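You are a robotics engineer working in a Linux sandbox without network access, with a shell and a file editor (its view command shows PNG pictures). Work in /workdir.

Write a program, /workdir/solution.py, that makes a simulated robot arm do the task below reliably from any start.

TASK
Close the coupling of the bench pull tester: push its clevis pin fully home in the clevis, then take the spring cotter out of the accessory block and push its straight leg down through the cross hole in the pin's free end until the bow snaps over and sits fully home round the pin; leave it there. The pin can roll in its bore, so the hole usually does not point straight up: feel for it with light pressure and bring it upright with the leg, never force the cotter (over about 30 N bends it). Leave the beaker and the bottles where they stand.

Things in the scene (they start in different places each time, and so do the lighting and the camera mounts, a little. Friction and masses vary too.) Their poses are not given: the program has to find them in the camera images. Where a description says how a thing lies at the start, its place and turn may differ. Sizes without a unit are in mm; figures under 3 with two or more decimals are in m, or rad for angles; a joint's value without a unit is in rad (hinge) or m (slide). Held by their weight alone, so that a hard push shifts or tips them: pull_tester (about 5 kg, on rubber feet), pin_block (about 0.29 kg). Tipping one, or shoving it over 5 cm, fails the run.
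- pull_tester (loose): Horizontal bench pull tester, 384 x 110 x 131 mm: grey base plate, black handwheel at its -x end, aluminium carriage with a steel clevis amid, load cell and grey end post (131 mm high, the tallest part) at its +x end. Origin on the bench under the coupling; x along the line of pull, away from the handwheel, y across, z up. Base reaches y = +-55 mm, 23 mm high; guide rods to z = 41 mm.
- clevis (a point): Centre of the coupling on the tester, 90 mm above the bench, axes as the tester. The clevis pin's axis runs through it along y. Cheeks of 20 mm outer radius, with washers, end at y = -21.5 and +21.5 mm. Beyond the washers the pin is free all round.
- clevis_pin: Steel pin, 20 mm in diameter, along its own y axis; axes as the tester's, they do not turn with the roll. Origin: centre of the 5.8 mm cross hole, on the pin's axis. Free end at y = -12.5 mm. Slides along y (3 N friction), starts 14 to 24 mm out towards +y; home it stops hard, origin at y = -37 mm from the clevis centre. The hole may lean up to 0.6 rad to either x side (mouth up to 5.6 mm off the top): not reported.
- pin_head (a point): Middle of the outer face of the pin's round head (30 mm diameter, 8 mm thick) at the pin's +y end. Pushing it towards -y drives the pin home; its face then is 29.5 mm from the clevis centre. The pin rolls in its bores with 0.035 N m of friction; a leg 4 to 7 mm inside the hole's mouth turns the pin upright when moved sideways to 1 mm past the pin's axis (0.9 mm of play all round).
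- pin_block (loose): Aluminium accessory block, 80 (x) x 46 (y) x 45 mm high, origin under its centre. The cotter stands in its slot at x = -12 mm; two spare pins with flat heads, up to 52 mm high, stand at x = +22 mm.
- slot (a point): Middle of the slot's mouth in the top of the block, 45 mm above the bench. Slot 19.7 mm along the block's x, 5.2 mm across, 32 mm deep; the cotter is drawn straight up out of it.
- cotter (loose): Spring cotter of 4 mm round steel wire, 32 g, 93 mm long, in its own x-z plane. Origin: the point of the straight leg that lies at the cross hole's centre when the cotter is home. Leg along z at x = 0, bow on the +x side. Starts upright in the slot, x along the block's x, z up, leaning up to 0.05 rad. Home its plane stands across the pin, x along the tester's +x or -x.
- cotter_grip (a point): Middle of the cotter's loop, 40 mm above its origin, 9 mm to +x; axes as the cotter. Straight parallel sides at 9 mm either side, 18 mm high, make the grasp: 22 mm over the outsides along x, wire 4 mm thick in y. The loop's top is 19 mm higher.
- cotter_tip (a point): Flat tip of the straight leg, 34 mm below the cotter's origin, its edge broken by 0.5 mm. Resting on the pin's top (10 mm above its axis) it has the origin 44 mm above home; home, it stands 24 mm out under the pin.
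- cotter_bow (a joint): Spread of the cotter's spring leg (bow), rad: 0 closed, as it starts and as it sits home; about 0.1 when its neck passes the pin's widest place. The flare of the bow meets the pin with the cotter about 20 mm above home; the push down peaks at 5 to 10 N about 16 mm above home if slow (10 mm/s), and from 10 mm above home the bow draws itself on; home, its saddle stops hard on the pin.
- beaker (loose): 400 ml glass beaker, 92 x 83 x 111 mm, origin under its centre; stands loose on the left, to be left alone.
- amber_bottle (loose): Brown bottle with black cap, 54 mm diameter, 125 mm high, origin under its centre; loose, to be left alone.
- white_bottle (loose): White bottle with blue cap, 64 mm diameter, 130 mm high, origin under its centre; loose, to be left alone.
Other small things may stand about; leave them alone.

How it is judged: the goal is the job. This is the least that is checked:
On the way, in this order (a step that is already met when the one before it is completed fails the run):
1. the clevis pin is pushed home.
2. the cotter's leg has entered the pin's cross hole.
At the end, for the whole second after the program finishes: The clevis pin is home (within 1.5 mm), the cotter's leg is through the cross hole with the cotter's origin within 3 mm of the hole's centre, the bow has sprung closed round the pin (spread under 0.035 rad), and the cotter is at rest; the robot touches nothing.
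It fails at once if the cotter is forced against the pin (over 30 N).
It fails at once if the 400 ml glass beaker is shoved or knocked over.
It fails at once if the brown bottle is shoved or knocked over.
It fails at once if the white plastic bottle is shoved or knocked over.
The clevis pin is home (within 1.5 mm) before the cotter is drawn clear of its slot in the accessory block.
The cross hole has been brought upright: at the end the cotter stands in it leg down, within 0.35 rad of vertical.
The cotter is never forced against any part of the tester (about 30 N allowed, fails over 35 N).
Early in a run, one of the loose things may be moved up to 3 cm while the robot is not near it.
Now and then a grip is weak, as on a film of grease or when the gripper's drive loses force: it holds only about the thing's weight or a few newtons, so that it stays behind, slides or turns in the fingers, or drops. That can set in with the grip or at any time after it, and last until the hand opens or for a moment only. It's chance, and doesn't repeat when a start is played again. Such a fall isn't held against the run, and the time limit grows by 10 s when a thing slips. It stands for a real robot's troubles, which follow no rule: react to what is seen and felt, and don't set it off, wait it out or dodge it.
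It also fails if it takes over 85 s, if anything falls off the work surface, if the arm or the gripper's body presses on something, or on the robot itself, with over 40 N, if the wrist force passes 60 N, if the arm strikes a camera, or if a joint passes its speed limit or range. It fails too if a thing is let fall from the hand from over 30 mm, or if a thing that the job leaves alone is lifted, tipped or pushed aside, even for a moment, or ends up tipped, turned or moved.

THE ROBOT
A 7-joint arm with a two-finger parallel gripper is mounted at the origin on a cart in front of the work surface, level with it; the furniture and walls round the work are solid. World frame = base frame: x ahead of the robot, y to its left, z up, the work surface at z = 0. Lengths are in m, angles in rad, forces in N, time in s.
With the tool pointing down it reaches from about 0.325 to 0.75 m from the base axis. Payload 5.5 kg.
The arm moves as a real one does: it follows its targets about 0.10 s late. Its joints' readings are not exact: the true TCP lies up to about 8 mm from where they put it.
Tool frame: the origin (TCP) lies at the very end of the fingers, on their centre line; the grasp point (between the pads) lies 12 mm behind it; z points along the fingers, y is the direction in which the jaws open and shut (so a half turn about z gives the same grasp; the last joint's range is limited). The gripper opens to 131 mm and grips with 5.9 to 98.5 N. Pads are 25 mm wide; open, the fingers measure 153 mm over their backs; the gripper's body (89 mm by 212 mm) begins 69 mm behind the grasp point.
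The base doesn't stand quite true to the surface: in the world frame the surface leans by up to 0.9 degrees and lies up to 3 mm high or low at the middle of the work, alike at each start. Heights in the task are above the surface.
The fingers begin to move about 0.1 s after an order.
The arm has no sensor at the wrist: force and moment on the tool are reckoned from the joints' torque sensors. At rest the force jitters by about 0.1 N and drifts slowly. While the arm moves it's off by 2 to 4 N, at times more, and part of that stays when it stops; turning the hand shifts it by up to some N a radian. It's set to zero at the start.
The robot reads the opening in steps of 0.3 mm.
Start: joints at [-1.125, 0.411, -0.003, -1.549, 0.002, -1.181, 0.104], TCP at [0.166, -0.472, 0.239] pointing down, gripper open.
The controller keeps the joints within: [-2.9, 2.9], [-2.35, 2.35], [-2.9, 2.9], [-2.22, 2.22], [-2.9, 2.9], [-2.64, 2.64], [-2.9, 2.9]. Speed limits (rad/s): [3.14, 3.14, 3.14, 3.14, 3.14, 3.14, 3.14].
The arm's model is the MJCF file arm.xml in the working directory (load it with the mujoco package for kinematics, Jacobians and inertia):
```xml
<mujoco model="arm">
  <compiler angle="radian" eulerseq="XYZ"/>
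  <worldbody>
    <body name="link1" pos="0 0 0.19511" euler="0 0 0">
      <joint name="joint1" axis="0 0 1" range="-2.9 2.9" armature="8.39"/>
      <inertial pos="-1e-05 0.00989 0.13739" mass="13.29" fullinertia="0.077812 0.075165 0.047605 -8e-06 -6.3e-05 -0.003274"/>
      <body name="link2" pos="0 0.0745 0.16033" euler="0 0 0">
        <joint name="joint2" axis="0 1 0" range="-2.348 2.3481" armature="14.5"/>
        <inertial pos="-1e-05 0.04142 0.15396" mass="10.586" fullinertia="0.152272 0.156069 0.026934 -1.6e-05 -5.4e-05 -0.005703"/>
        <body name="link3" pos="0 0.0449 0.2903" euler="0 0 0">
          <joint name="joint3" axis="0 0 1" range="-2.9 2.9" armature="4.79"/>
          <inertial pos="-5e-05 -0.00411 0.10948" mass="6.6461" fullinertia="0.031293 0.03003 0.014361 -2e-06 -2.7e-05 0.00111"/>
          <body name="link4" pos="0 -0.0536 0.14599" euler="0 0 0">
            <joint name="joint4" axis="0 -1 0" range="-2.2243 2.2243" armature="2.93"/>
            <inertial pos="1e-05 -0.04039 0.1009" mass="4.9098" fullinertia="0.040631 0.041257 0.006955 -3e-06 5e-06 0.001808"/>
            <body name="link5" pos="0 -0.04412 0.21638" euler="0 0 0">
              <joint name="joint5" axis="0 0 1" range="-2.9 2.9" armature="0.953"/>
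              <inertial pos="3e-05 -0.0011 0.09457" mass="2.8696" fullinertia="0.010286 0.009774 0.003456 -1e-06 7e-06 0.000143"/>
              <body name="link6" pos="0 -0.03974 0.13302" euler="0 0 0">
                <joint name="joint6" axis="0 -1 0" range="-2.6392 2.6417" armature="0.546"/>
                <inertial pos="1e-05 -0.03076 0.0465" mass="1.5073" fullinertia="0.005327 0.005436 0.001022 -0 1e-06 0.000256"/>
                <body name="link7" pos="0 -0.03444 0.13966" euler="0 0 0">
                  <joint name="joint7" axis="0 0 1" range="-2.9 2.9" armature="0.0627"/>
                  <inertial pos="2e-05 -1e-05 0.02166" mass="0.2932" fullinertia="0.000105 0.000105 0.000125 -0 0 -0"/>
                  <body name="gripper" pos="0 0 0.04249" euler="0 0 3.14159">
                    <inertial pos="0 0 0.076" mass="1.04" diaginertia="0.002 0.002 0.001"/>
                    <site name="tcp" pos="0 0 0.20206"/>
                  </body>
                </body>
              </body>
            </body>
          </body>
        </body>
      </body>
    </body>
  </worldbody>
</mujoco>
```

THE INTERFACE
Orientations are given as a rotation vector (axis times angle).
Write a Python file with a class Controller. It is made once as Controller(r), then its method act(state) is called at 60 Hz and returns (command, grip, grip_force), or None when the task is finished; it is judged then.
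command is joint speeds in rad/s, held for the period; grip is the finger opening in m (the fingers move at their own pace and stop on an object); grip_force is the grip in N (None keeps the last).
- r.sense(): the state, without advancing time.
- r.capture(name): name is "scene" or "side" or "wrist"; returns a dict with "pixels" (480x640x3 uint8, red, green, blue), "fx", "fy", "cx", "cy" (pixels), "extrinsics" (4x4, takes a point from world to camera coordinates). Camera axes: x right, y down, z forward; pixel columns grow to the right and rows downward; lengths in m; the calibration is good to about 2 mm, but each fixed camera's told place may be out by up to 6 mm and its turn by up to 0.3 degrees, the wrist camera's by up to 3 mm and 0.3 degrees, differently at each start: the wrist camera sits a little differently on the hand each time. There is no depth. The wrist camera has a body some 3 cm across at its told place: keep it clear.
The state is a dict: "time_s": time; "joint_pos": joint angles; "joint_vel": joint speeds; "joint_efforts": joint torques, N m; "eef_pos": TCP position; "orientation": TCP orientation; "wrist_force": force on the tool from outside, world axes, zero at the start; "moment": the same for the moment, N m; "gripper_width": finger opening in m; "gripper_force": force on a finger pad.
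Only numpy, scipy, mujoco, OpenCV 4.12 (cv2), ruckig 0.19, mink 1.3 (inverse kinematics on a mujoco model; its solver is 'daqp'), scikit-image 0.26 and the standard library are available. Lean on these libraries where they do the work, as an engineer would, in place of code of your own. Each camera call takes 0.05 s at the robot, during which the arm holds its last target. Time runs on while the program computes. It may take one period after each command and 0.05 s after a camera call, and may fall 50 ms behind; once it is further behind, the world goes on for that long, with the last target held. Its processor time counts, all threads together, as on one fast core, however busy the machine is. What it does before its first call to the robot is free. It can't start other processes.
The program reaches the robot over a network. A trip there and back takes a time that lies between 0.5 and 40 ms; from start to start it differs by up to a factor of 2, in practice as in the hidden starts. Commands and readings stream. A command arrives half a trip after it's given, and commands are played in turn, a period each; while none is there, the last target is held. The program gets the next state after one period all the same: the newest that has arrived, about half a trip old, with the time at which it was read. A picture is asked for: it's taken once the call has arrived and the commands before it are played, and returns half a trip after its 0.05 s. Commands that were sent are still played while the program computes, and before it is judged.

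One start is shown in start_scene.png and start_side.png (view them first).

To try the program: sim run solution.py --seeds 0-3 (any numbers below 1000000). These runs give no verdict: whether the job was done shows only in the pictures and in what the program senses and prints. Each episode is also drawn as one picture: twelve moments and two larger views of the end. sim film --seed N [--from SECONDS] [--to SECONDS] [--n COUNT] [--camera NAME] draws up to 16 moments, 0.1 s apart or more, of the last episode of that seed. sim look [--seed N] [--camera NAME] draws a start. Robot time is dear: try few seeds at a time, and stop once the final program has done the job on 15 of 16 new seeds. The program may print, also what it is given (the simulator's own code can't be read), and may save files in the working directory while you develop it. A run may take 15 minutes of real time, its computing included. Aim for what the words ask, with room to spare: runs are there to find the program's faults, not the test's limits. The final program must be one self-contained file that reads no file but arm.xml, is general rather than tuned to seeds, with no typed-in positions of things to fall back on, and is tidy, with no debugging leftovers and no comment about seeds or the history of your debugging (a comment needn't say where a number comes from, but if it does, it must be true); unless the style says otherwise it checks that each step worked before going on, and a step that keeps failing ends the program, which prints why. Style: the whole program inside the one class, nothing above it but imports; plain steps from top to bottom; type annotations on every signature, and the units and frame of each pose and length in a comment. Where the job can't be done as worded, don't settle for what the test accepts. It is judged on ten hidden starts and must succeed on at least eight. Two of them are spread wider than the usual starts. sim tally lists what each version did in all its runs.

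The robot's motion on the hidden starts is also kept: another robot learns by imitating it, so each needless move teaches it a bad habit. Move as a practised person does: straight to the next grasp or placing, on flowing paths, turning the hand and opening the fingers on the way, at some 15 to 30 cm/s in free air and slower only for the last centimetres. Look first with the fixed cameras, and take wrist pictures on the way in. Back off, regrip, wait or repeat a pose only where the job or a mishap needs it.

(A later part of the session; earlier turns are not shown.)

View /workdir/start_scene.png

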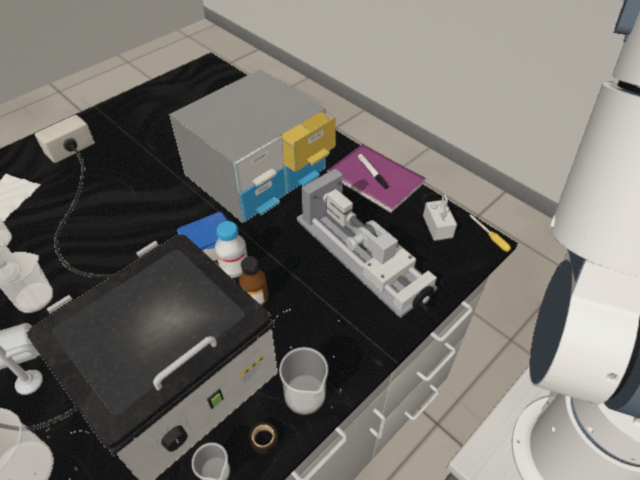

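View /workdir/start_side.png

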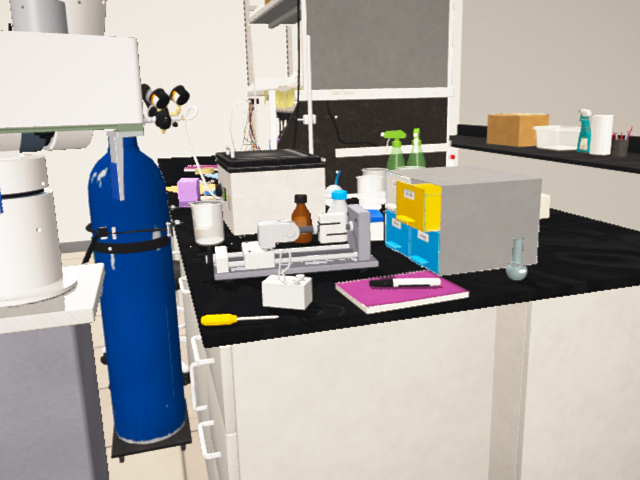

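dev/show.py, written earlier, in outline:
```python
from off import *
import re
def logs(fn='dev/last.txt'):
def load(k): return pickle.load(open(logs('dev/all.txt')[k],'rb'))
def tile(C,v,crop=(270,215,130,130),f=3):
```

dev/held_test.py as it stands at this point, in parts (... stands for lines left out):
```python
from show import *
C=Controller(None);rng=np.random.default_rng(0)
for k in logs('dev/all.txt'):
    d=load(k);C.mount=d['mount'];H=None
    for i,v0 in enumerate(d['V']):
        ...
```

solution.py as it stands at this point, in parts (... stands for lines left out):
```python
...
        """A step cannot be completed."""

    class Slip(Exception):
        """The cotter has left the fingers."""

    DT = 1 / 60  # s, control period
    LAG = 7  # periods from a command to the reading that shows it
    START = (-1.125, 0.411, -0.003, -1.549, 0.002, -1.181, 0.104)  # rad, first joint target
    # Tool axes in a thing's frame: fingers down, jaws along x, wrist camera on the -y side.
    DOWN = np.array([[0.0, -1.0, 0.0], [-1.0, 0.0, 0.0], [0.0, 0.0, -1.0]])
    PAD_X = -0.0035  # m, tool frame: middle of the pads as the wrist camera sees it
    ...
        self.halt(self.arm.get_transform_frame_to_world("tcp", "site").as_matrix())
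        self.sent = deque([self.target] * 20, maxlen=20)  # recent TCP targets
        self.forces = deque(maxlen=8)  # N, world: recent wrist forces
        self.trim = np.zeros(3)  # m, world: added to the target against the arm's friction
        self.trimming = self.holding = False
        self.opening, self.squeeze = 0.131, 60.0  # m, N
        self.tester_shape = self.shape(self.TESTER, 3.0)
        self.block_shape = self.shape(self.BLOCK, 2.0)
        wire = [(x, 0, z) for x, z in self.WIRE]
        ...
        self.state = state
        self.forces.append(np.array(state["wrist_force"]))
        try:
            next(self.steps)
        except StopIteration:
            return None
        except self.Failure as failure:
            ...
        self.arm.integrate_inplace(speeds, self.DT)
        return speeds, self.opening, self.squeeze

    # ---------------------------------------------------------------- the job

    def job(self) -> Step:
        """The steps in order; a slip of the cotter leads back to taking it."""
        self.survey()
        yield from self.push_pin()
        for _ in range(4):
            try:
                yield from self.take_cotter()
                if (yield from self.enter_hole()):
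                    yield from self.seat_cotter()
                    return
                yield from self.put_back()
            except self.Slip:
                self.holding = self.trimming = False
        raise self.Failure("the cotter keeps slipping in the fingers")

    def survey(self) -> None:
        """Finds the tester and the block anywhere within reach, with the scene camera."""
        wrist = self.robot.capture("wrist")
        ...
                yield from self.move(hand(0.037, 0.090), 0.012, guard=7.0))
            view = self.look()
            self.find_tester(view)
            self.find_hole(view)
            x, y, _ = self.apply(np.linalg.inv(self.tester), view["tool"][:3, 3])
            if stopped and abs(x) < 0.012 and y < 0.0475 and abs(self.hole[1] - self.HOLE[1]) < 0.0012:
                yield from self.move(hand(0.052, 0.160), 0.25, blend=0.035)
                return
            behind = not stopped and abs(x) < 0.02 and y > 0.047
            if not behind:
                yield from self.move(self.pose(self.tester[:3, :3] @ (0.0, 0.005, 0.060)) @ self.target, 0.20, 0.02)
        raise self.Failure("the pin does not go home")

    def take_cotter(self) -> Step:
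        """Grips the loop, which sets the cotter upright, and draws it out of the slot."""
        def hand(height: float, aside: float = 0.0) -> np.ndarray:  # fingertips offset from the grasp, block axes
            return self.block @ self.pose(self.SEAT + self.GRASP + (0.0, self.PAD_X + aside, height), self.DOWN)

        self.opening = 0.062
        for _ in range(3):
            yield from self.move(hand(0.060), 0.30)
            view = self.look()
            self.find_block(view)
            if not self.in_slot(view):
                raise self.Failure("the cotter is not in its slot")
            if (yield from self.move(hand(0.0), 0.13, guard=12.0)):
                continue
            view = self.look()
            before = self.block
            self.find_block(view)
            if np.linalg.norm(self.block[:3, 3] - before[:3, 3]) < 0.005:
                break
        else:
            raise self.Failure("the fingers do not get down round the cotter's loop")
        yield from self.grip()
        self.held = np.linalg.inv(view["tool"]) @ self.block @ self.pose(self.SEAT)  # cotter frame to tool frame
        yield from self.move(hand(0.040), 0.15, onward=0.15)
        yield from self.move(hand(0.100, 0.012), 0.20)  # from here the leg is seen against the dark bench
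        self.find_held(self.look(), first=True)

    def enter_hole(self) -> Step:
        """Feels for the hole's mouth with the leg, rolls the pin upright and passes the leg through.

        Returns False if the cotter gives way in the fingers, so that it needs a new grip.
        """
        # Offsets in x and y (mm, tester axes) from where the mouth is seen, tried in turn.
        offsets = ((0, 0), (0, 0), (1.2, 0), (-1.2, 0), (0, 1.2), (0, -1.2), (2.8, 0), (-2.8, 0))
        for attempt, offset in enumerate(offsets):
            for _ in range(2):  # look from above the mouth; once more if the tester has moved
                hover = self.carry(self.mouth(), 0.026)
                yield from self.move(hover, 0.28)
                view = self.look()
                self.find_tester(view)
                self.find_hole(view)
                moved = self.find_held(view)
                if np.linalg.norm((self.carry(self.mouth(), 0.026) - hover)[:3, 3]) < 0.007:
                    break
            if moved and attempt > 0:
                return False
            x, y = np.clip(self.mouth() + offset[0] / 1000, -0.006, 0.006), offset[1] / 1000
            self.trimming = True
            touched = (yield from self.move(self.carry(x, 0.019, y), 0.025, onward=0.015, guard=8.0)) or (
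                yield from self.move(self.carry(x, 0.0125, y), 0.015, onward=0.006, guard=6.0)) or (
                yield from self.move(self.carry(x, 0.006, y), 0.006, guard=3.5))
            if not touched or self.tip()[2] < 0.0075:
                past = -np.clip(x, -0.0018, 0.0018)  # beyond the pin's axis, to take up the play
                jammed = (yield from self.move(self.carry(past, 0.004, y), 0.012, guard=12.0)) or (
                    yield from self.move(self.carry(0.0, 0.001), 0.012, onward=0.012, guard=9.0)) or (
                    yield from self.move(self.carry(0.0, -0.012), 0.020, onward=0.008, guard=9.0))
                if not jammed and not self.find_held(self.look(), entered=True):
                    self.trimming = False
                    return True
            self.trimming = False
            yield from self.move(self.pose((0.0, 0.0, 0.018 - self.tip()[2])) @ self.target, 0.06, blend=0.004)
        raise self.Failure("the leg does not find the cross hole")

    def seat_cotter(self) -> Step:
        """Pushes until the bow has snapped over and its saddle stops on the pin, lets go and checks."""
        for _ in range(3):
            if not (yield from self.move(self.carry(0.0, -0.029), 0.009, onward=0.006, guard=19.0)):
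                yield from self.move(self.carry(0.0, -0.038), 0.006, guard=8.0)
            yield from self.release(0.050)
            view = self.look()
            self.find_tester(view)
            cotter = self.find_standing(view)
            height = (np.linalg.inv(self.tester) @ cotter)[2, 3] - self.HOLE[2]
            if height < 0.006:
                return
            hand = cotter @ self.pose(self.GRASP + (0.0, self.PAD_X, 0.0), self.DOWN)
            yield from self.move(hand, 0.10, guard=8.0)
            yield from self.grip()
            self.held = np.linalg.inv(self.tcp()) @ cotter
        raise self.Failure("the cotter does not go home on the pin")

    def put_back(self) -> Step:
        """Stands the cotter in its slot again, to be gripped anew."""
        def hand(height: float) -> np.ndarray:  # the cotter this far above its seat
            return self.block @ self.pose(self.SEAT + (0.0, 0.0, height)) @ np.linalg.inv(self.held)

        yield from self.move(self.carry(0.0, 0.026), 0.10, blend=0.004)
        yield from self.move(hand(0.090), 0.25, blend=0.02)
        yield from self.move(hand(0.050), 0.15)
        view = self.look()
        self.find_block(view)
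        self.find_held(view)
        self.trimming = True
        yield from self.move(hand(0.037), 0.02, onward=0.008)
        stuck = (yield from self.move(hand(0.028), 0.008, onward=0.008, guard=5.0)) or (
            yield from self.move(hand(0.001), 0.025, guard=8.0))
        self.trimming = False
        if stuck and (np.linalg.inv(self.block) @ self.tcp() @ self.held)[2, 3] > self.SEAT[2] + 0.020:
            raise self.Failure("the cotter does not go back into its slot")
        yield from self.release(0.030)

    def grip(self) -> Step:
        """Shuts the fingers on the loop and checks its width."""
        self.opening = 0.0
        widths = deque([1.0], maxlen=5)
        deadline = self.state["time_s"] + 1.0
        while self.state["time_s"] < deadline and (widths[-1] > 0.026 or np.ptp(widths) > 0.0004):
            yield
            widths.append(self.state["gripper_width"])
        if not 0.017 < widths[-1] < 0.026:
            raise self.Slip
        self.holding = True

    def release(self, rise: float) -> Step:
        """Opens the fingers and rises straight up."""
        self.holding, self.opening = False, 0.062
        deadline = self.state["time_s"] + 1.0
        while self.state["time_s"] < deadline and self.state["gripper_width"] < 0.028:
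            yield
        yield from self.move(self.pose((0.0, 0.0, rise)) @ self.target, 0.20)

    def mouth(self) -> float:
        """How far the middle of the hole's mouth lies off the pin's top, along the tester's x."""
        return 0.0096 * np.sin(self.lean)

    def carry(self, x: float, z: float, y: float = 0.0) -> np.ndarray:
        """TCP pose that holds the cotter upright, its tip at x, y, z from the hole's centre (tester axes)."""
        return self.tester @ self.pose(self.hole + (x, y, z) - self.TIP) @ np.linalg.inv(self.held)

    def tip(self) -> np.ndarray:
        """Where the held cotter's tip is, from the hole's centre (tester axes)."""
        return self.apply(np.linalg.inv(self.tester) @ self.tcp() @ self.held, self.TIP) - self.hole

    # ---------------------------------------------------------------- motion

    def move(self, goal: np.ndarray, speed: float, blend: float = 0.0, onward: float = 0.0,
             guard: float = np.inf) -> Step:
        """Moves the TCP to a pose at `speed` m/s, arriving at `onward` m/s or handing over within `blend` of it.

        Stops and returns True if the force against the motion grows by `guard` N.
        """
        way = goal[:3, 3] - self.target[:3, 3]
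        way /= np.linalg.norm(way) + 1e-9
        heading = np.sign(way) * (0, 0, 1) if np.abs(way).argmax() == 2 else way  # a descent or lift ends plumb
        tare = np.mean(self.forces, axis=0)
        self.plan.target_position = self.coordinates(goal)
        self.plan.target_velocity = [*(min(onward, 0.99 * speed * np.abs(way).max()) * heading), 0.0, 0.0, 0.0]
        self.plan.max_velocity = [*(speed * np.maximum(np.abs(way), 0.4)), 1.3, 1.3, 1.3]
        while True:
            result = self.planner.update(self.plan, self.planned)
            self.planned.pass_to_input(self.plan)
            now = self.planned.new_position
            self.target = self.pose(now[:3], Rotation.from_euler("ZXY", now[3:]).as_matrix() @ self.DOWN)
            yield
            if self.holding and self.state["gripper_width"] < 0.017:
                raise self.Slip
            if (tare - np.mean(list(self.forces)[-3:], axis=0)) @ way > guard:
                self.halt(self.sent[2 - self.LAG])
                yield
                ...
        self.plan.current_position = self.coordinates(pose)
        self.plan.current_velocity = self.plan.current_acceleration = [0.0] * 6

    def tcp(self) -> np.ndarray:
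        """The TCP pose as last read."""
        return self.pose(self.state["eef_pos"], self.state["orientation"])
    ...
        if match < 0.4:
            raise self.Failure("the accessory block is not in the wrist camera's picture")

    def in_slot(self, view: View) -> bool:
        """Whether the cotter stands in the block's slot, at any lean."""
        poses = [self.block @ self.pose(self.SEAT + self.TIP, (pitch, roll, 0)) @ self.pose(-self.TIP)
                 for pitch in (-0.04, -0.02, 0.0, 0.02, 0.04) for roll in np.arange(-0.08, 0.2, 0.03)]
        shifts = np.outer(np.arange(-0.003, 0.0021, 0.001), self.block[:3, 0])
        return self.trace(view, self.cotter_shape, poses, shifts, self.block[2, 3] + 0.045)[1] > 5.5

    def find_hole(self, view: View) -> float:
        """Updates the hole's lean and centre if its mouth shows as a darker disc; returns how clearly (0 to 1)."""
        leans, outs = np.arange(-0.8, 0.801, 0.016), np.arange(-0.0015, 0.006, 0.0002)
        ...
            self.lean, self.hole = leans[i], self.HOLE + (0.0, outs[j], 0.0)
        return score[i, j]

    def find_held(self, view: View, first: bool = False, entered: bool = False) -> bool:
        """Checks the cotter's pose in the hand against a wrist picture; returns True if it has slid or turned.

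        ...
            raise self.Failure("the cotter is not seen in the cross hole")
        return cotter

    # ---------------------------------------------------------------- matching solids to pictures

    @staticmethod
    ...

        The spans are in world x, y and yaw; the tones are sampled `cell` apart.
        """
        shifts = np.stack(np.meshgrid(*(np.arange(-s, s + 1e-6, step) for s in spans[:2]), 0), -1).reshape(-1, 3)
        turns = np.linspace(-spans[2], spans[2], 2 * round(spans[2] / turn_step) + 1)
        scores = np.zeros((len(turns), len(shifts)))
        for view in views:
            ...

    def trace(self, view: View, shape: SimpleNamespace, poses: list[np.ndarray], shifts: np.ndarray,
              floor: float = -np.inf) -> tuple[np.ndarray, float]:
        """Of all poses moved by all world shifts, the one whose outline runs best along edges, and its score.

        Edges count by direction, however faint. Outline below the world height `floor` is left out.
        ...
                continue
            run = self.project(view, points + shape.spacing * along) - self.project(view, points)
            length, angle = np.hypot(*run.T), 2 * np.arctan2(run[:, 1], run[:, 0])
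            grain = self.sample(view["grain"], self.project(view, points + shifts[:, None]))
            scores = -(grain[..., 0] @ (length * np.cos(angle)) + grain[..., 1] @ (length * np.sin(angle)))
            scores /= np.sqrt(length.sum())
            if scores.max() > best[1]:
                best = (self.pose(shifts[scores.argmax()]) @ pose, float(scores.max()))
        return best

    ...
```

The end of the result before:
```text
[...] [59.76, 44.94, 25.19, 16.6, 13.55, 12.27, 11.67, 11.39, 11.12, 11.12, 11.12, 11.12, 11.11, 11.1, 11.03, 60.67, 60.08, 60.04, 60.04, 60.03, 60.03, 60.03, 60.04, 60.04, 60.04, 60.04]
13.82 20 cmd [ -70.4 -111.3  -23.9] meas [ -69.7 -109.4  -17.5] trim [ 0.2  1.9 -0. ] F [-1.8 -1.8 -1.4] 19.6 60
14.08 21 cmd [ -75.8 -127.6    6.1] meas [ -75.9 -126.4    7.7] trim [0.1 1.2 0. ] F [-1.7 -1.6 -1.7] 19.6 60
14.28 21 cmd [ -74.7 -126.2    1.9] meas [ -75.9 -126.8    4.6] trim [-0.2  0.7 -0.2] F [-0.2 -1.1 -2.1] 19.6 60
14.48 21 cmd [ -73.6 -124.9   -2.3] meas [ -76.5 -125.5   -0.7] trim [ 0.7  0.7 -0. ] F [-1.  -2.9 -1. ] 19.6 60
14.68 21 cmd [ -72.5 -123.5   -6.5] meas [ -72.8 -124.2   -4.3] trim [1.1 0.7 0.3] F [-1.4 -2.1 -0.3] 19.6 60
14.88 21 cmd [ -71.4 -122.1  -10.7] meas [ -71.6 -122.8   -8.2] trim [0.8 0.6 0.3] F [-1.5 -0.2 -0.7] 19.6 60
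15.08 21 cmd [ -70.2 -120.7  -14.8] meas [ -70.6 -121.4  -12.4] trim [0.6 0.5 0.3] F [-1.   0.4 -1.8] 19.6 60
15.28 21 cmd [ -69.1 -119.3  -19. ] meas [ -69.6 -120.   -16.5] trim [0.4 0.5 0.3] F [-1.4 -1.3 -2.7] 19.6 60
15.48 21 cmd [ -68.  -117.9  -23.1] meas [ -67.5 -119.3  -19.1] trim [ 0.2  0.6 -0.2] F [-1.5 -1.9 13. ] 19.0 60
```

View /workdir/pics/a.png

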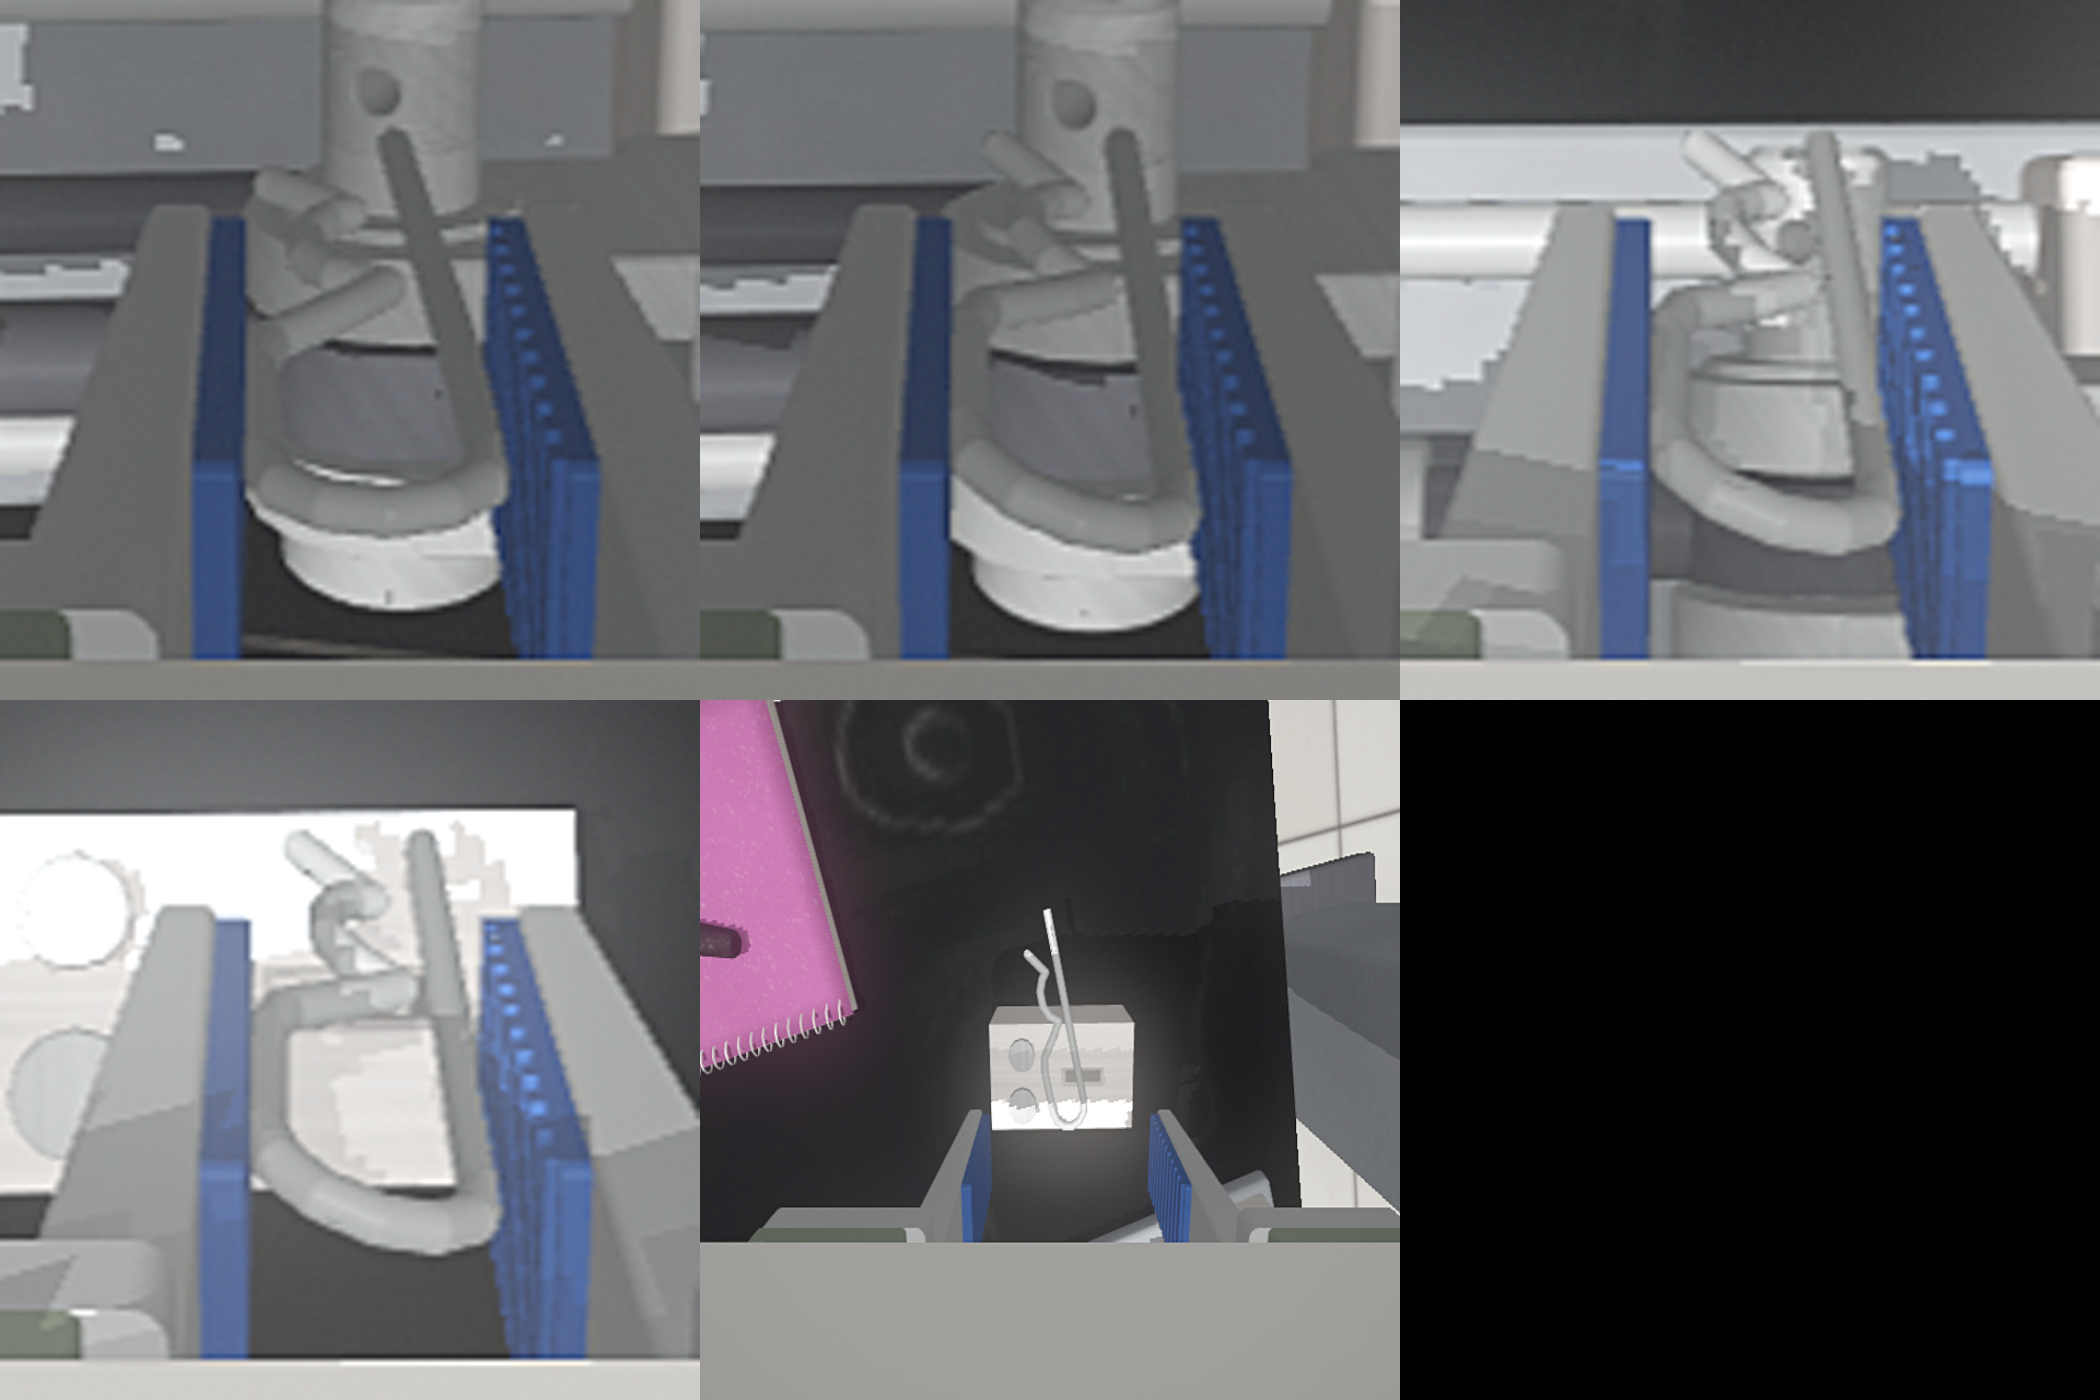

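```bash
cd /workdir; python - <<'E'
s=open('solution.py').read()
def between(a,b,new):
    global s
    i=s.index(a);j=s.index(b,i);s=s[:i]+new+s[j:]
s=s.replace('"""The cotter has left the fingers."""','"""The grip has weakened or the cotter has moved in the fingers."""')
s=s.replace("    # Tool axes in a thing","    STICK = np.array([1.2, 2.5, 1.8, 2.1, 1.7, 1.5, 1.1]) / 1000  # rad, lead that frees a joint from its friction\n    # Tool axes in a thing")
between("        self.trim = np.zeros(3)","        self.tester_shape =",'''        self.precise = False  # whether the arm's friction is being made up for
        self.trim = np.zeros(3)  # m, world: integrated tracking error, added to the target
        self.sense, self.lead = np.zeros(7), np.zeros(7)  # each joint's last direction (-1 to 1) and lead in rad
        self.opening, self.squeeze = 0.131, 60.0  # m, N
        self.width = None  # m, opening read on the firmly held loop; None with nothing held
        self.slipped = self.watching = False  # the grip has given way; that is to interrupt the motion
''')
between("        try:\n            next(self.steps)","    # ---------------------------------------------------------------- the job",'''        if self.width is not None:
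            self.slipped |= state["gripper_force"] < self.squeeze / 2 or abs(state["gripper_width"] - self.width) > 0.0008
        try:
            next(self.steps)
        except StopIteration:
            return None
        except self.Failure as failure:
            print(f"Stopped: {failure}")
            return None
        return self.steer(), self.opening, self.squeeze

''')
between("    def job(self)","    def survey(",'''    def job(self) -> Step:
        """The steps in order. A cotter that slips on the way goes back into its slot for a new grip."""
        self.survey()
        yield from self.push_pin()
        for _ in range(4):
            try:
                yield from self.take_cotter()
                yield from self.enter_hole()
                break
            except self.Slip:
                yield from self.put_back()
        else:
            raise self.Failure("the cotter keeps slipping in the fingers")
        yield from self.seat_cotter()

''')
between("            self.find_hole(view)\n            x, y, _","    def mouth(",'''            x, y, _ = self.apply(np.linalg.inv(self.tester), view["tool"][:3, 3])
            if self.find_hole(view) > 0.6:
                home = self.hole[1] - self.HOLE[1] < 0.0006
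            else:
                home = stopped and abs(x) < 0.012 and y < 0.046
            behind = not stopped and abs(x) < 0.02 and y > 0.047
            if home or not behind:
                yield from self.move(self.shifted(self.tester[:3, 1] * 0.005), 0.08, blend=0.003)
                yield from self.move(self.shifted((0.0, 0.0, 0.075)), 0.25, blend=0.035)
            if home:
                return
        raise self.Failure("the pin does not go home")

    def take_cotter(self) -> Step:
        """Grips the loop, which sets the cotter upright, and draws it out of the slot."""
        self.opening = 0.060
        for _ in range(3):
            yield from self.move(self.over_slot(0.060), 0.30)
            view = self.look()
            self.find_block(view)
            if not self.in_slot(view):
                raise self.Failure("the cotter is neither in the fingers nor in its slot")
            aimed = self.block
            if (yield from self.move(self.over_slot(0.0), 0.13, guard=12.0)):
                continue
            view = self.look()
            self.find_block(view)
            if np.linalg.norm(self.block[:3, 3] - aimed[:3, 3]) < 0.005 and (yield from self.grip()):
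                break
        else:
            raise self.Failure("the fingers get no firm hold of the cotter's loop")
        self.held = np.linalg.inv(view["tool"]) @ self.block @ self.pose(self.SEAT)  # cotter frame to tool frame
        yield from self.move(self.over_slot(0.040), 0.15, onward=0.15)
        yield from self.move(self.over_slot(0.100, 0.012), 0.20)  # here the leg shows against the dark bench
        view = self.look()
        if self.measure_held(view) < 0.7 or self.has_moved(view):
            raise self.Slip

    def enter_hole(self) -> Step:
        """Feels for the hole's mouth with the leg, rolls the pin upright with it and passes it through."""
        # Offsets in x and y (mm, tester axes) from where the mouth is seen, tried in turn.
        for dx, dy in ((0, 0), (0, 0), (1.2, 0), (-1.2, 0), (0, 1.2), (0, -1.2), (2.8, 0), (-2.8, 0)):
            self.watching = True
            for _ in range(3):  # look from above the mouth, and again if the tester has been moved
                hover = self.carry(self.mouth(), 0.0, 0.026)
                yield from self.move(hover, 0.28)
                view = self.look()
                self.find_tester(view)
                self.find_hole(view)
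                if self.has_moved(view):
                    raise self.Slip
                if np.linalg.norm((self.carry(self.mouth(), 0.0, 0.026) - hover)[:3, 3]) < 0.007:
                    break
            x, y = np.clip(self.mouth() + dx / 1000, -0.0065, 0.0065), dy / 1000
            self.precise = True
            touched = ((yield from self.move(self.carry(x, y, 0.019), 0.025, onward=0.015, guard=8.0))
                       or (yield from self.move(self.carry(x, y, 0.0125), 0.015, onward=0.006, guard=6.0))
                       or (yield from self.move(self.carry(x, y, 0.006), 0.006, guard=3.5)))
            if not touched or self.tip()[2] < 0.0075:  # the tip is below the pin's top, inside the mouth
                self.watching = False
                past = -np.clip(x, -0.0015, 0.0015)  # beyond the pin's axis, to take up the play
                jammed = ((yield from self.move(self.carry(past, y, 0.004), 0.012, guard=12.0))
                          or (yield from self.move(self.carry(0.0, y, 0.001), 0.012, onward=0.012, guard=9.0))
                          or (yield from self.move(self.carry(0.0, y, -0.011), 0.020, onward=0.008, guard=9.0)))
                self.precise = False
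                view = self.look()
                self.slipped = self.slipped or self.has_moved(view, entered=True)
                if self.slipped and self.find_standing(view, np.arange(0.016, 0.031, 0.002), 0.6)[1] < 5.5:
                    raise self.Slip
                if self.slipped or not jammed:
                    return
            self.precise = False
            yield from self.move(self.shifted((0.0, 0.0, 0.018 - self.tip()[2])), 0.06, blend=0.004)
        raise self.Failure("the leg does not find the cross hole")

    def seat_cotter(self) -> Step:
        """Pushes until the bow has snapped over and its saddle stops on the pin, lets go and checks."""
        side = 0.0006  # the bow draws the leg to this side of the hole
        for _ in range(4):
            self.watching, felt_home = True, False
            try:
                if not (yield from self.move(self.carry(side, 0.0, -0.029), 0.009, onward=0.006, guard=19.0)):
                    stopped = yield from self.move(self.carry(side, 0.0, -0.039), 0.006, guard=8.0)
                    felt_home = stopped and abs(self.tip()[2] - self.TIP[2]) < 0.003
            except self.Slip:
                self.halt(self.target)
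            yield from self.release(0.016 - self.tip()[2])
            view = self.look()
            self.find_tester(view)
            home = self.find_standing(view, [0.0], 0.0)[1]
            cotter, raised = self.find_standing(view, np.arange(0.016, 0.023, 0.002), 0.0 if felt_home else 0.6)
            if home > 4.0 and home * (1.3 if felt_home else 1.0) > raised:
                return
            if raised < 4.0:
                raise self.Failure("the cotter is not seen in the cross hole")
            yield from self.move(cotter @ self.pose(self.GRASP + (0.0, self.PAD_X, 0.0), self.DOWN), 0.10, guard=8.0)
            yield from self.grip()
            self.held = np.linalg.inv(self.tcp()) @ cotter
        raise self.Failure("the cotter does not go home on the pin")

    def put_back(self) -> Step:
        """Stands a cotter that has slipped in its slot again, unless it has left the fingers."""
        def hand(height: float) -> np.ndarray:  # the cotter upright, this far above its seat
            return self.block @ self.pose(self.SEAT + (0.0, 0.0, height)) @ np.linalg.inv(self.held)

        self.watching = False
        for _ in range(4):
            self.precise = False
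            inspect = self.over_slot(0.105, 0.012)
            rise = inspect[2, 3] - self.target[2, 3]
            if rise > 0.012:
                yield from self.move(self.shifted((0.0, 0.0, rise)), 0.12, blend=0.008)
            if self.state["gripper_width"] > 0.002:
                yield from self.move(inspect, 0.20)
            if self.state["gripper_width"] < 0.002:
                self.width = None
                return
            view = self.look()
            self.find_block(view)
            if self.relocate_held(view) < 0.6:
                continue
            yield from self.move(hand(0.050), 0.12)
            view = self.look()
            self.find_block(view)
            if self.has_moved(view):
                continue
            self.precise = True
            stuck = ((yield from self.move(hand(0.038), 0.02, onward=0.008, guard=6.0))
                     or (yield from self.move(hand(0.014), 0.010, onward=0.008, guard=5.0))
                     or (yield from self.move(hand(0.003), 0.020, guard=5.0)))
            self.precise = False
            if not stuck or (np.linalg.inv(self.block) @ self.tcp() @ self.held)[2, 3] < self.SEAT[2] + 0.010:
                yield from self.release(0.040)
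                return
        raise self.Failure("the cotter has slipped and does not go back into its slot")

    def grip(self) -> Step:
        """Shuts the fingers on the loop; returns whether they hold it firmly, opening once more if not."""
        for _ in range(3):
            self.opening = 0.0
            deadline = self.state["time_s"] + 0.7
            widths = deque([1.0], maxlen=4)
            while self.state["time_s"] < deadline:
                yield
                widths.append(self.state["gripper_width"])
                if np.ptp(widths) < 0.0004 and self.state["gripper_force"] > 0.8 * self.squeeze:
                    break
            if 0.018 < widths[-1] < 0.024 and self.state["gripper_force"] > 0.8 * self.squeeze:
                self.width, self.slipped = widths[-1], False
                return True
            yield from self.release(0.0)
        return False

    def release(self, rise: float) -> Step:
        """Opens the fingers and rises straight up."""
        self.width, self.watching, self.opening = None, False, 0.060
        deadline = self.state["time_s"] + 1.0
        while self.state["time_s"] < deadline and self.state["gripper_width"] < 0.028:
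            yield
        yield from self.move(self.shifted((0.0, 0.0, rise)), 0.20)

    def over_slot(self, height: float, aside: float = 0.0) -> np.ndarray:
        """TCP pose above the grasp of the cotter in its slot, and aside along the block's y."""
        return self.block @ self.pose(self.SEAT + self.GRASP + (0.0, self.PAD_X + aside, height), self.DOWN)

''')
s=s.replace("def carry(self, x: float, z: float, y: float = 0.0)","def carry(self, x: float, y: float, z: float)")
s=s.replace('''            if self.holding and self.state["gripper_width"] < 0.017:
''','''            if self.watching and self.slipped:
''')
s=s.replace('''    def tcp(self)''','''    def steer(self) -> np.ndarray:
        """Joint speeds that take the arm to the TCP target within one period.

        In precise moves the tracking error is integrated out, and a joint that reverses
        is led across its friction; the lead fades as the arm's own servo takes over.
        """
        self.sent.append(self.target)
        if self.precise and np.linalg.norm(self.target[:3, 3] - self.sent[-12][:3, 3]) < 0.004:
            error = self.sent[-1 - self.LAG][:3, 3] - self.state["eef_pos"]
            self.trim = np.clip(self.trim + 2.5 * self.DT * error, -0.002, 0.002)
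        self.reach.set_target(mink.SE3.from_matrix(self.pose(self.trim) @ self.target))
        speeds = mink.solve_ik(self.arm, [self.reach, self.posture], self.DT, "daqp", 1e-8)
        speeds /= max(1.0, np.abs(speeds).max() / 2.2)
        self.arm.integrate_inplace(speeds, self.DT)
        sense = np.clip(self.sense + speeds * self.DT / 0.0003, -1, 1)
        change = self.precise * self.STICK * (sense - self.sense) - self.lead * self.DT / 0.28
        self.sense, self.lead = sense, self.lead + change
        return speeds + change / self.DT

    def shifted(self, way: Sequence[float]) -> np.ndarray:
        """The TCP target moved by a world vector."""
        return self.pose(way) @ self.target

    def tcp(self)''')
between("    def find_held(","    # ---------------------------------------------------------------- matching",'''    def vary(self, view: View, cotter: np.ndarray, turns: list[Sequence[float]], shifts: list[Sequence[float]],
             floor: float = -np.inf, pivot: Sequence[float] = (0.009, 0.0, 0.038)) -> tuple[np.ndarray, float]:
        """The best of a cotter pose's variations, and its score.

        `turns` about the pivot (by default between the pads) and `shifts` list the values to
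        try about and along the cotter's x, y and z.
        """
        poses = [cotter @ self.pose(pivot, Rotation.from_euler("XYZ", turn).as_matrix()) @ self.pose(-np.array(pivot))
                 for turn in itertools.product(*turns)]
        return self.trace(view, self.cotter_shape, poses, np.array(list(itertools.product(*shifts))), floor)

    def measure_held(self, view: View) -> float:
        """Measures how the newly gripped cotter sits between the pads; returns the match."""
        cotter, _ = self.vary(view, view["tool"] @ self.held, [self.span(0.08, 0.02), (-0.04, -0.02, 0.0, 0.02), [0]],
                              [self.span(0.004, 0.0005), self.span(0.003, 0.00075), [0]])
        cotter, match = self.fit(view, self.cotter_shape, cotter, (0.001, 0.001, 0.0004, 0.02, 0.03, 0.02), (3, 2, 2), True)
        self.held = np.linalg.inv(view["tool"]) @ cotter
        return match

    def has_moved(self, view: View, entered: bool = False) -> bool:
        """Whether the cotter is seen to have slid or turned in the fingers.

        Once the leg has `entered` the pin, only what stands above the pin counts.
        """
        cotter = view["tool"] @ self.held
        floor = self.apply(self.tester, self.hole)[2] + 0.010 if entered else -np.inf
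        across = self.span(0.0003, 0.0003)
        _, same = self.vary(view, cotter, [self.span(0.015, 0.015), [0], [0]], [across, [0], self.span(0.002, 0.001)], floor)
        _, slid = self.vary(view, cotter, [self.span(0.21, 0.015), [0], [0]], [across, [0], self.span(0.024, 0.0015)], floor)
        _, turned = self.vary(view, cotter, [self.span(0.02, 0.02), [0], (-0.4, -0.2, 0.2, 0.4)],
                              [self.span(0.0012, 0.0006), self.span(0.002, 0.001), [0]], floor)
        self.dbg = (same, slid, turned)
        return same < 4.0 or max(slid, turned) > (1.3 if entered else 1.12) * same

    def relocate_held(self, view: View) -> float:
        """Finds the cotter anywhere between the pads, loop first and then the leg; returns the match."""
        upright = self.pose((0.009, 0.0, 0.038))
        cotter = view["tool"] @ self.pose(turn=self.DOWN.T) @ self.pose(-self.GRASP - (0.0, self.PAD_X, 0.0))
        twist = np.arccos(np.clip((self.state["gripper_width"] - 0.003) / 0.018, 0, 1))  # narrows the loop
        twists = np.unique(np.outer((-1, 1), np.clip(twist + self.span(0.2, 0.1), 0, 1.6)))
        found = []
        for twist in twists:
            start = cotter @ upright @ self.pose(turn=(0, 0, twist)) @ np.linalg.inv(upright)
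            found.append(self.vary(view, start, [self.span(0.3, 0.075), [0], [0]],
                                   [self.span(0.004, 0.001), self.span(0.007, 0.001), self.span(0.021, 0.007)]))
        best = (0.0, cotter)
        for cotter, _ in sorted(found, key=lambda candidate: -candidate[1])[:3]:
            cotter, _ = self.vary(view, cotter, [self.span(0.12, 0.02), self.span(0.06, 0.03), [0]],
                                  [self.span(0.0006, 0.0006), self.span(0.001, 0.001), [0]])
            cotter, match = self.fit(view, self.cotter_shape, cotter, (0.003, 0.005, 0.01, 0.1, 0.05, 0.2), (5, 4, 3, 2, 2), True)
            best = max(best, (match, cotter), key=lambda candidate: candidate[0])
        self.held = np.linalg.inv(view["tool"]) @ best[1]
        return best[0]

    def find_standing(self, view: View, heights: Sequence[float], twist: float) -> tuple[np.ndarray, float]:
        """Pose and score of the cotter standing in the cross hole at one of the heights above home."""
        centre = self.tester @ self.pose(self.hole)
        play = self.span(0.0005, 0.0005)
        return self.vary(view, centre, [self.span(0.1, 0.025), np.arange(-0.14, 0.25, 0.035), self.span(twist, 0.3)],
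                         [play, play, heights], centre[2, 3] + 0.010, (0.0, 0.0, 0.0))

    @staticmethod
    def span(limit: float, step: float) -> np.ndarray:
        """Values from -limit to limit, about `step` apart."""
        return np.linspace(-limit, limit, 2 * round(limit / step) + 1)

''')
between("    def in_slot(","    def find_hole(",'''    def in_slot(self, view: View) -> bool:
        """Whether the cotter stands in the block's slot, at any lean."""
        turns = [self.span(0.04, 0.02), np.arange(-0.08, 0.2, 0.03), [0]]
        return self.vary(view, self.block @ self.pose(self.SEAT), turns, [self.span(0.003, 0.001), [0], [0]],
                         self.block[2, 3] + 0.045, self.TIP)[1] > 5.5

''')
s=s.replace("moved by all world shifts","shifted along their own axes").replace("self.project(view, points + shifts[:, None])","self.project(view, points + (shifts @ pose[:3, :3].T)[:, None])").replace("best = (self.pose(shifts[scores.argmax()]) @ pose,","best = (pose @ self.pose(shifts[scores.argmax()]),")
s=s.replace("np.linspace(-spans[2], spans[2], 2 * round(spans[2] / turn_step) + 1)","self.span(spans[2], turn_step)").replace("np.arange(-s, s + 1e-6, step) for s in","self.span(s, step) for s in")
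s=s.replace('''        self.held = np.linalg.inv(view["tool"]) @ self.block @ self.pose(self.SEAT)  # cotter frame to tool frame
''','''        self.held = np.linalg.inv(view["tool"]) @ self.block @ self.pose(self.SEAT)  # cotter frame to tool frame
        self.watching = True
''')
open('solution.py','w').write(s)
w=open('dev/wrap.txt').read()
w=w[:w.index("    def find_held")]+'''    def has_moved(s,v,**k):
        r=super().has_moved(v,**k); s.say('held','MOVED' if r else '',np.array(s.dbg)); v['fits'].append(('cotter',v['tool']@s.held,0)); return r
    def relocate_held(s,v):
        r=super().relocate_held(v); s.say('relocated %.2f'%r,s.six(s.pose(turn=s.DOWN.T)@s.held@s.pose(s.TIP))); v['fits'].append(('cotter',v['tool']@s.held,0)); return r
    def find_standing(s,v,*a):
        r=super().find_standing(v,*a); s.say('standing %.2f'%r[1],s.six(s.pose(-s.hole)@np.linalg.inv(s.tester)@r[0]))
        if len(a[0])==1 or a[1]: v['fits'].append(('cotter',r[0],0))
        return r
    def put_back(s):
        s.say('SLIP',s.state['gripper_force'],s.state['gripper_width']); yield from super().put_back()
'''
open('dev/wrap.txt','w').write(w)
E
cd dev; cat > held_test.py <<'E'
from show import *
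C=Controller(None)
six=lambda T:np.r_[T[:3,3]*1000,Rot.from_matrix(T[:3,:3]).as_rotvec()*100].round(1)
def see(v0):
    C.robot=Fake({'wrist':v0});C.state=v0['state'];return C.look()
for k in ([int(a) for a in sys.argv[1:]] or logs('dev/all.txt')):
    d=load(k);C.mount=d['mount'];H=None
    for i,v0 in enumerate(d['V']):
        nx=d['V'][min(i+1,len(d['V'])-1)];C.tester=nx['tester'];w=v0['where'];t=time.time()
        if w=='take_cotter' and nx['where']=='enter_hole':
            v=see(v0);C.held=v0['held'];m=C.measure_held(v);H=C.held;t1=time.time();r=C.relocate_held(v)
            print(k,'first %.2f %.2fs; reloc %.2f %.2fs'%(m,t1-t,r,time.time()-t1),six(C.pose(-C.TIP)@np.linalg.inv(H)@C.held@C.pose(C.TIP)))
        if w in('enter_hole','put_back'):
            v=see(v0);C.held=H;ent=w!='put_back' and C.apply(np.linalg.inv(C.tester)@v['tool']@H,C.TIP)[2]<.098
            m=C.has_moved(v,ent);print('   ',w,ent,m,np.array(C.dbg).round(1),'%.2fs'%(time.time()-t),end=' ')
            if ent and k>3: t=time.time();T,s=C.find_standing(v,np.arange(0.016, 0.031, 0.002), 0.6);print('standing %.1f %.2fs'%(s,time.time()-t),six(C.pose(-C.HOLE)@np.linalg.inv(C.tester)@T),end='')
            if m: print('reloc %.2f'%C.relocate_held(v),six(C.pose(-C.TIP)@np.linalg.inv(H)@C.held@C.pose(C.TIP)),end='')
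            print()
        if w in('seat_cotter','let_go'):
            v=see(v0);C.find_tester(v);T,h=C.find_standing(v,[0.],0);T2,r=C.find_standing(v,np.arange(.016,.023,.002),0);print('    end home %.1f raised %.1f %.2fs'%(h,r,time.time()-t),six(C.pose(-C.HOLE)@np.linalg.inv(C.tester)@T))
E
OMP_NUM_THREADS=1 python held_test.py
```

```text
0 first 0.91 0.05s; reloc 0.93 0.40s [-0.4  1.2 -4.6 -1.1  0.2 -0. ]
    enter_hole False False [7.9 7.9 5.7] 0.03s 
    enter_hole True False [7.8 7.8 6. ] 0.03s 
    enter_hole True False [7.9 7.9 5.6] 0.03s 
    end home 7.5 raised 4.5 0.13s [ 0.5 -0.  -0.1 -2.5 14.  -0.2]
1 first 0.86 0.04s; reloc 0.87 0.41s [-0.   0.1  0.1  0.1  0.  -1.4]
    enter_hole False False [8.6 8.7 6.8] 0.04s 
    enter_hole True False [9.5 9.5 7.3] 0.04s 
    enter_hole True False [8.9 8.9 7.4] 0.04s 
    end home 8.6 raised 5.5 0.13s [ -0.5   0.5   0.  -10.   14.   -0.7]
2 first 0.93 0.04s; reloc 0.96 0.44s [-0.3  0.9 -3.9 -0.7  0.1  2.1]
    enter_hole False False [9.2 8.9 8.1] 0.04s 
    enter_hole True False [8.9 8.9 7.8] 0.04s 
    enter_hole True False [8.1 8.6 6.9] 0.04s 
    end home 7.6 raised 5.6 0.13s [  0.5  -0.   -0.1 -10.   14.   -0.7]
3 first 0.95 0.05s; reloc 0.95 0.43s [-0.   0.1 -1.  -0.3  0.   0.8]
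    enter_hole False False [6.5 6.6 5.2] 0.04s 
    enter_hole True False [5.5 5.5 3.9] 0.03s 
    put_back False False [10.2 10.2  7.7] 0.04s 
4 first 0.96 0.05s; reloc 0.96 0.44s [-0.2  0.7 -2.8 -0.7  0.1  0.3]
    enter_hole False False [10.1 10.5  9.1] 0.04s 
    enter_hole True False [9.2 9.2 7.5] 0.03s standing 7.3 0.28s [-0.5  0.4 16.  -2.5 -0.  -0. ]
    end home 8.6 raised 6.2 0.13s [  0.5  -0.5  -0.  -10.   10.5  -0.5]
5 first 0.96 0.05s; reloc 0.97 0.43s [-0.3  0.9 -3.7 -0.7  0.2  1.5]
    enter_hole False False [10.6 10.6  9.4] 0.04s 
    enter_hole False False [10.4 10.4  9. ] 0.04s 
    enter_hole True False [9.  9.  7.9] 0.03s standing 6.9 0.27s [-0.  -0.5 24.  -0.  -0.   0. ]
    end home 9.0 raised 5.6 0.13s [ 0.5 -0.5 -0.  -5.  10.5 -0.3]
6 first 0.95 0.04s; reloc 0.97 0.45s [-0.7  2.1 -7.2 -1.4  0.5  0.4]
    enter_hole False False [9.  9.  7.7] 0.04s 
    enter_hole True False [8.  8.1 6.6] 0.03s standing 7.2 0.27s [ 0.   0.4 16.  -2.5 -0.  -0. ]
    end home 8.7 raised 6.2 0.14s [  0.   -0.    0.  -10.   14.   -0.7]
7 first 0.98 0.05s; reloc 0.99 0.45s [-0.4  1.3 -4.  -1.1 -0.1 -2.9]
    enter_hole False False [9.2 9.2 7. ] 0.04s 
    enter_hole True False [8.1 8.1 6.4] 0.03s standing 6.4 0.28s [ 0.  -0.  18.  -2.5  0.   0. ]
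    end home 7.9 raised 5.4 0.14s [  0.5   0.5  -0.1 -10.   14.   -0.7]
    end home 7.7 raised 5.6 0.13s [ -0.  -0.   0. -10.  21.  -1.]
    end home 7.8 raised 6.0 0.14s [ 0.5 -0.  -0.1 -9.9 24.5 -1.2]
8 first 0.97 0.05s; reloc 0.98 0.45s [-0.1  0.5 -2.1 -0.5 -0.   0.8]
    enter_hole False False [ 9.8 10.1  7.9] 0.04s 
    enter_hole True False [7.8 7.4 6.7] 0.03s standing 7.5 0.28s [ 0.   0.9 18.  -2.5 -0.  -0. ]
    end home 9.8 raised 6.1 0.14s [  0.    0.    0.  -10.   10.5  -0.5]
9 first 0.88 0.05s; reloc 0.90 0.44s [ -1.2   3.2 -10.7  -1.4   0.8   2.6]
    enter_hole False False [8.  7.9 7. ] 0.04s 
    enter_hole False True [3.8 4.4 4.2] 0.04s reloc 0.75 [ -3.8   1.7  -6.   -6.9   4.5 -34.1]
    enter_hole False False [4.9 5.1 4.8] 0.04s 
    put_back False False [5.8 5.6 5.9] 0.04s 
10 first 0.97 0.05s; reloc 0.98 0.44s [-0.1  0.6 -2.3 -0.5 -0.  -0.1]
    enter_hole False False [11.5 11.5  9.1] 0.04s 
    enter_hole False False [9.9 9.9 7.3] 0.04s 
    enter_hole True False [8.4 8.2 7.1] 0.03s standing 7.2 0.27s [-0.5 -0.  22.   0.   0.  -0. ]
    end home 9.3 raised 5.3 0.13s [  0.5  -0.   -0.1 -10.   10.5  -0.5]
    end home 9.1 raised 5.6 0.13s [ -0.5   0.5   0.  -10.   17.5  -0.9]
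    end home 9.2 raised 5.8 0.13s [  0.  -0.   0. -10.  21.  -1.]
11 first 0.95 0.05s; reloc 0.95 0.40s [-0.8  2.4 -8.5 -1.8  0.5  0.3]
    enter_hole False False [7.6 7.5 7.1] 0.04s 
    enter_hole True False [8.  8.  7.2] 0.03s standing 6.1 0.27s [ 0.   0.8 16.  -5.  -0.  -0. ]
    end home 7.6 raised 5.0 0.14s [ 0.5 -0.5 -0.  -7.5 14.  -0.5]
12 first 0.95 0.05s; reloc 0.96 0.45s [-0.2  0.6 -2.4 -0.6 -0.   0.3]
    enter_hole False False [10.3 10.3  7.7] 0.04s 
    enter_hole True False [9.8 9.6 7.2] 0.03s standing 7.9 0.27s [-0.5  0.4 16.  -2.5 -0.   0. ]
    end home 9.1 raised 5.5 0.14s [-0.5 -0.5  0.1 -5.  14.  -0.3]
```

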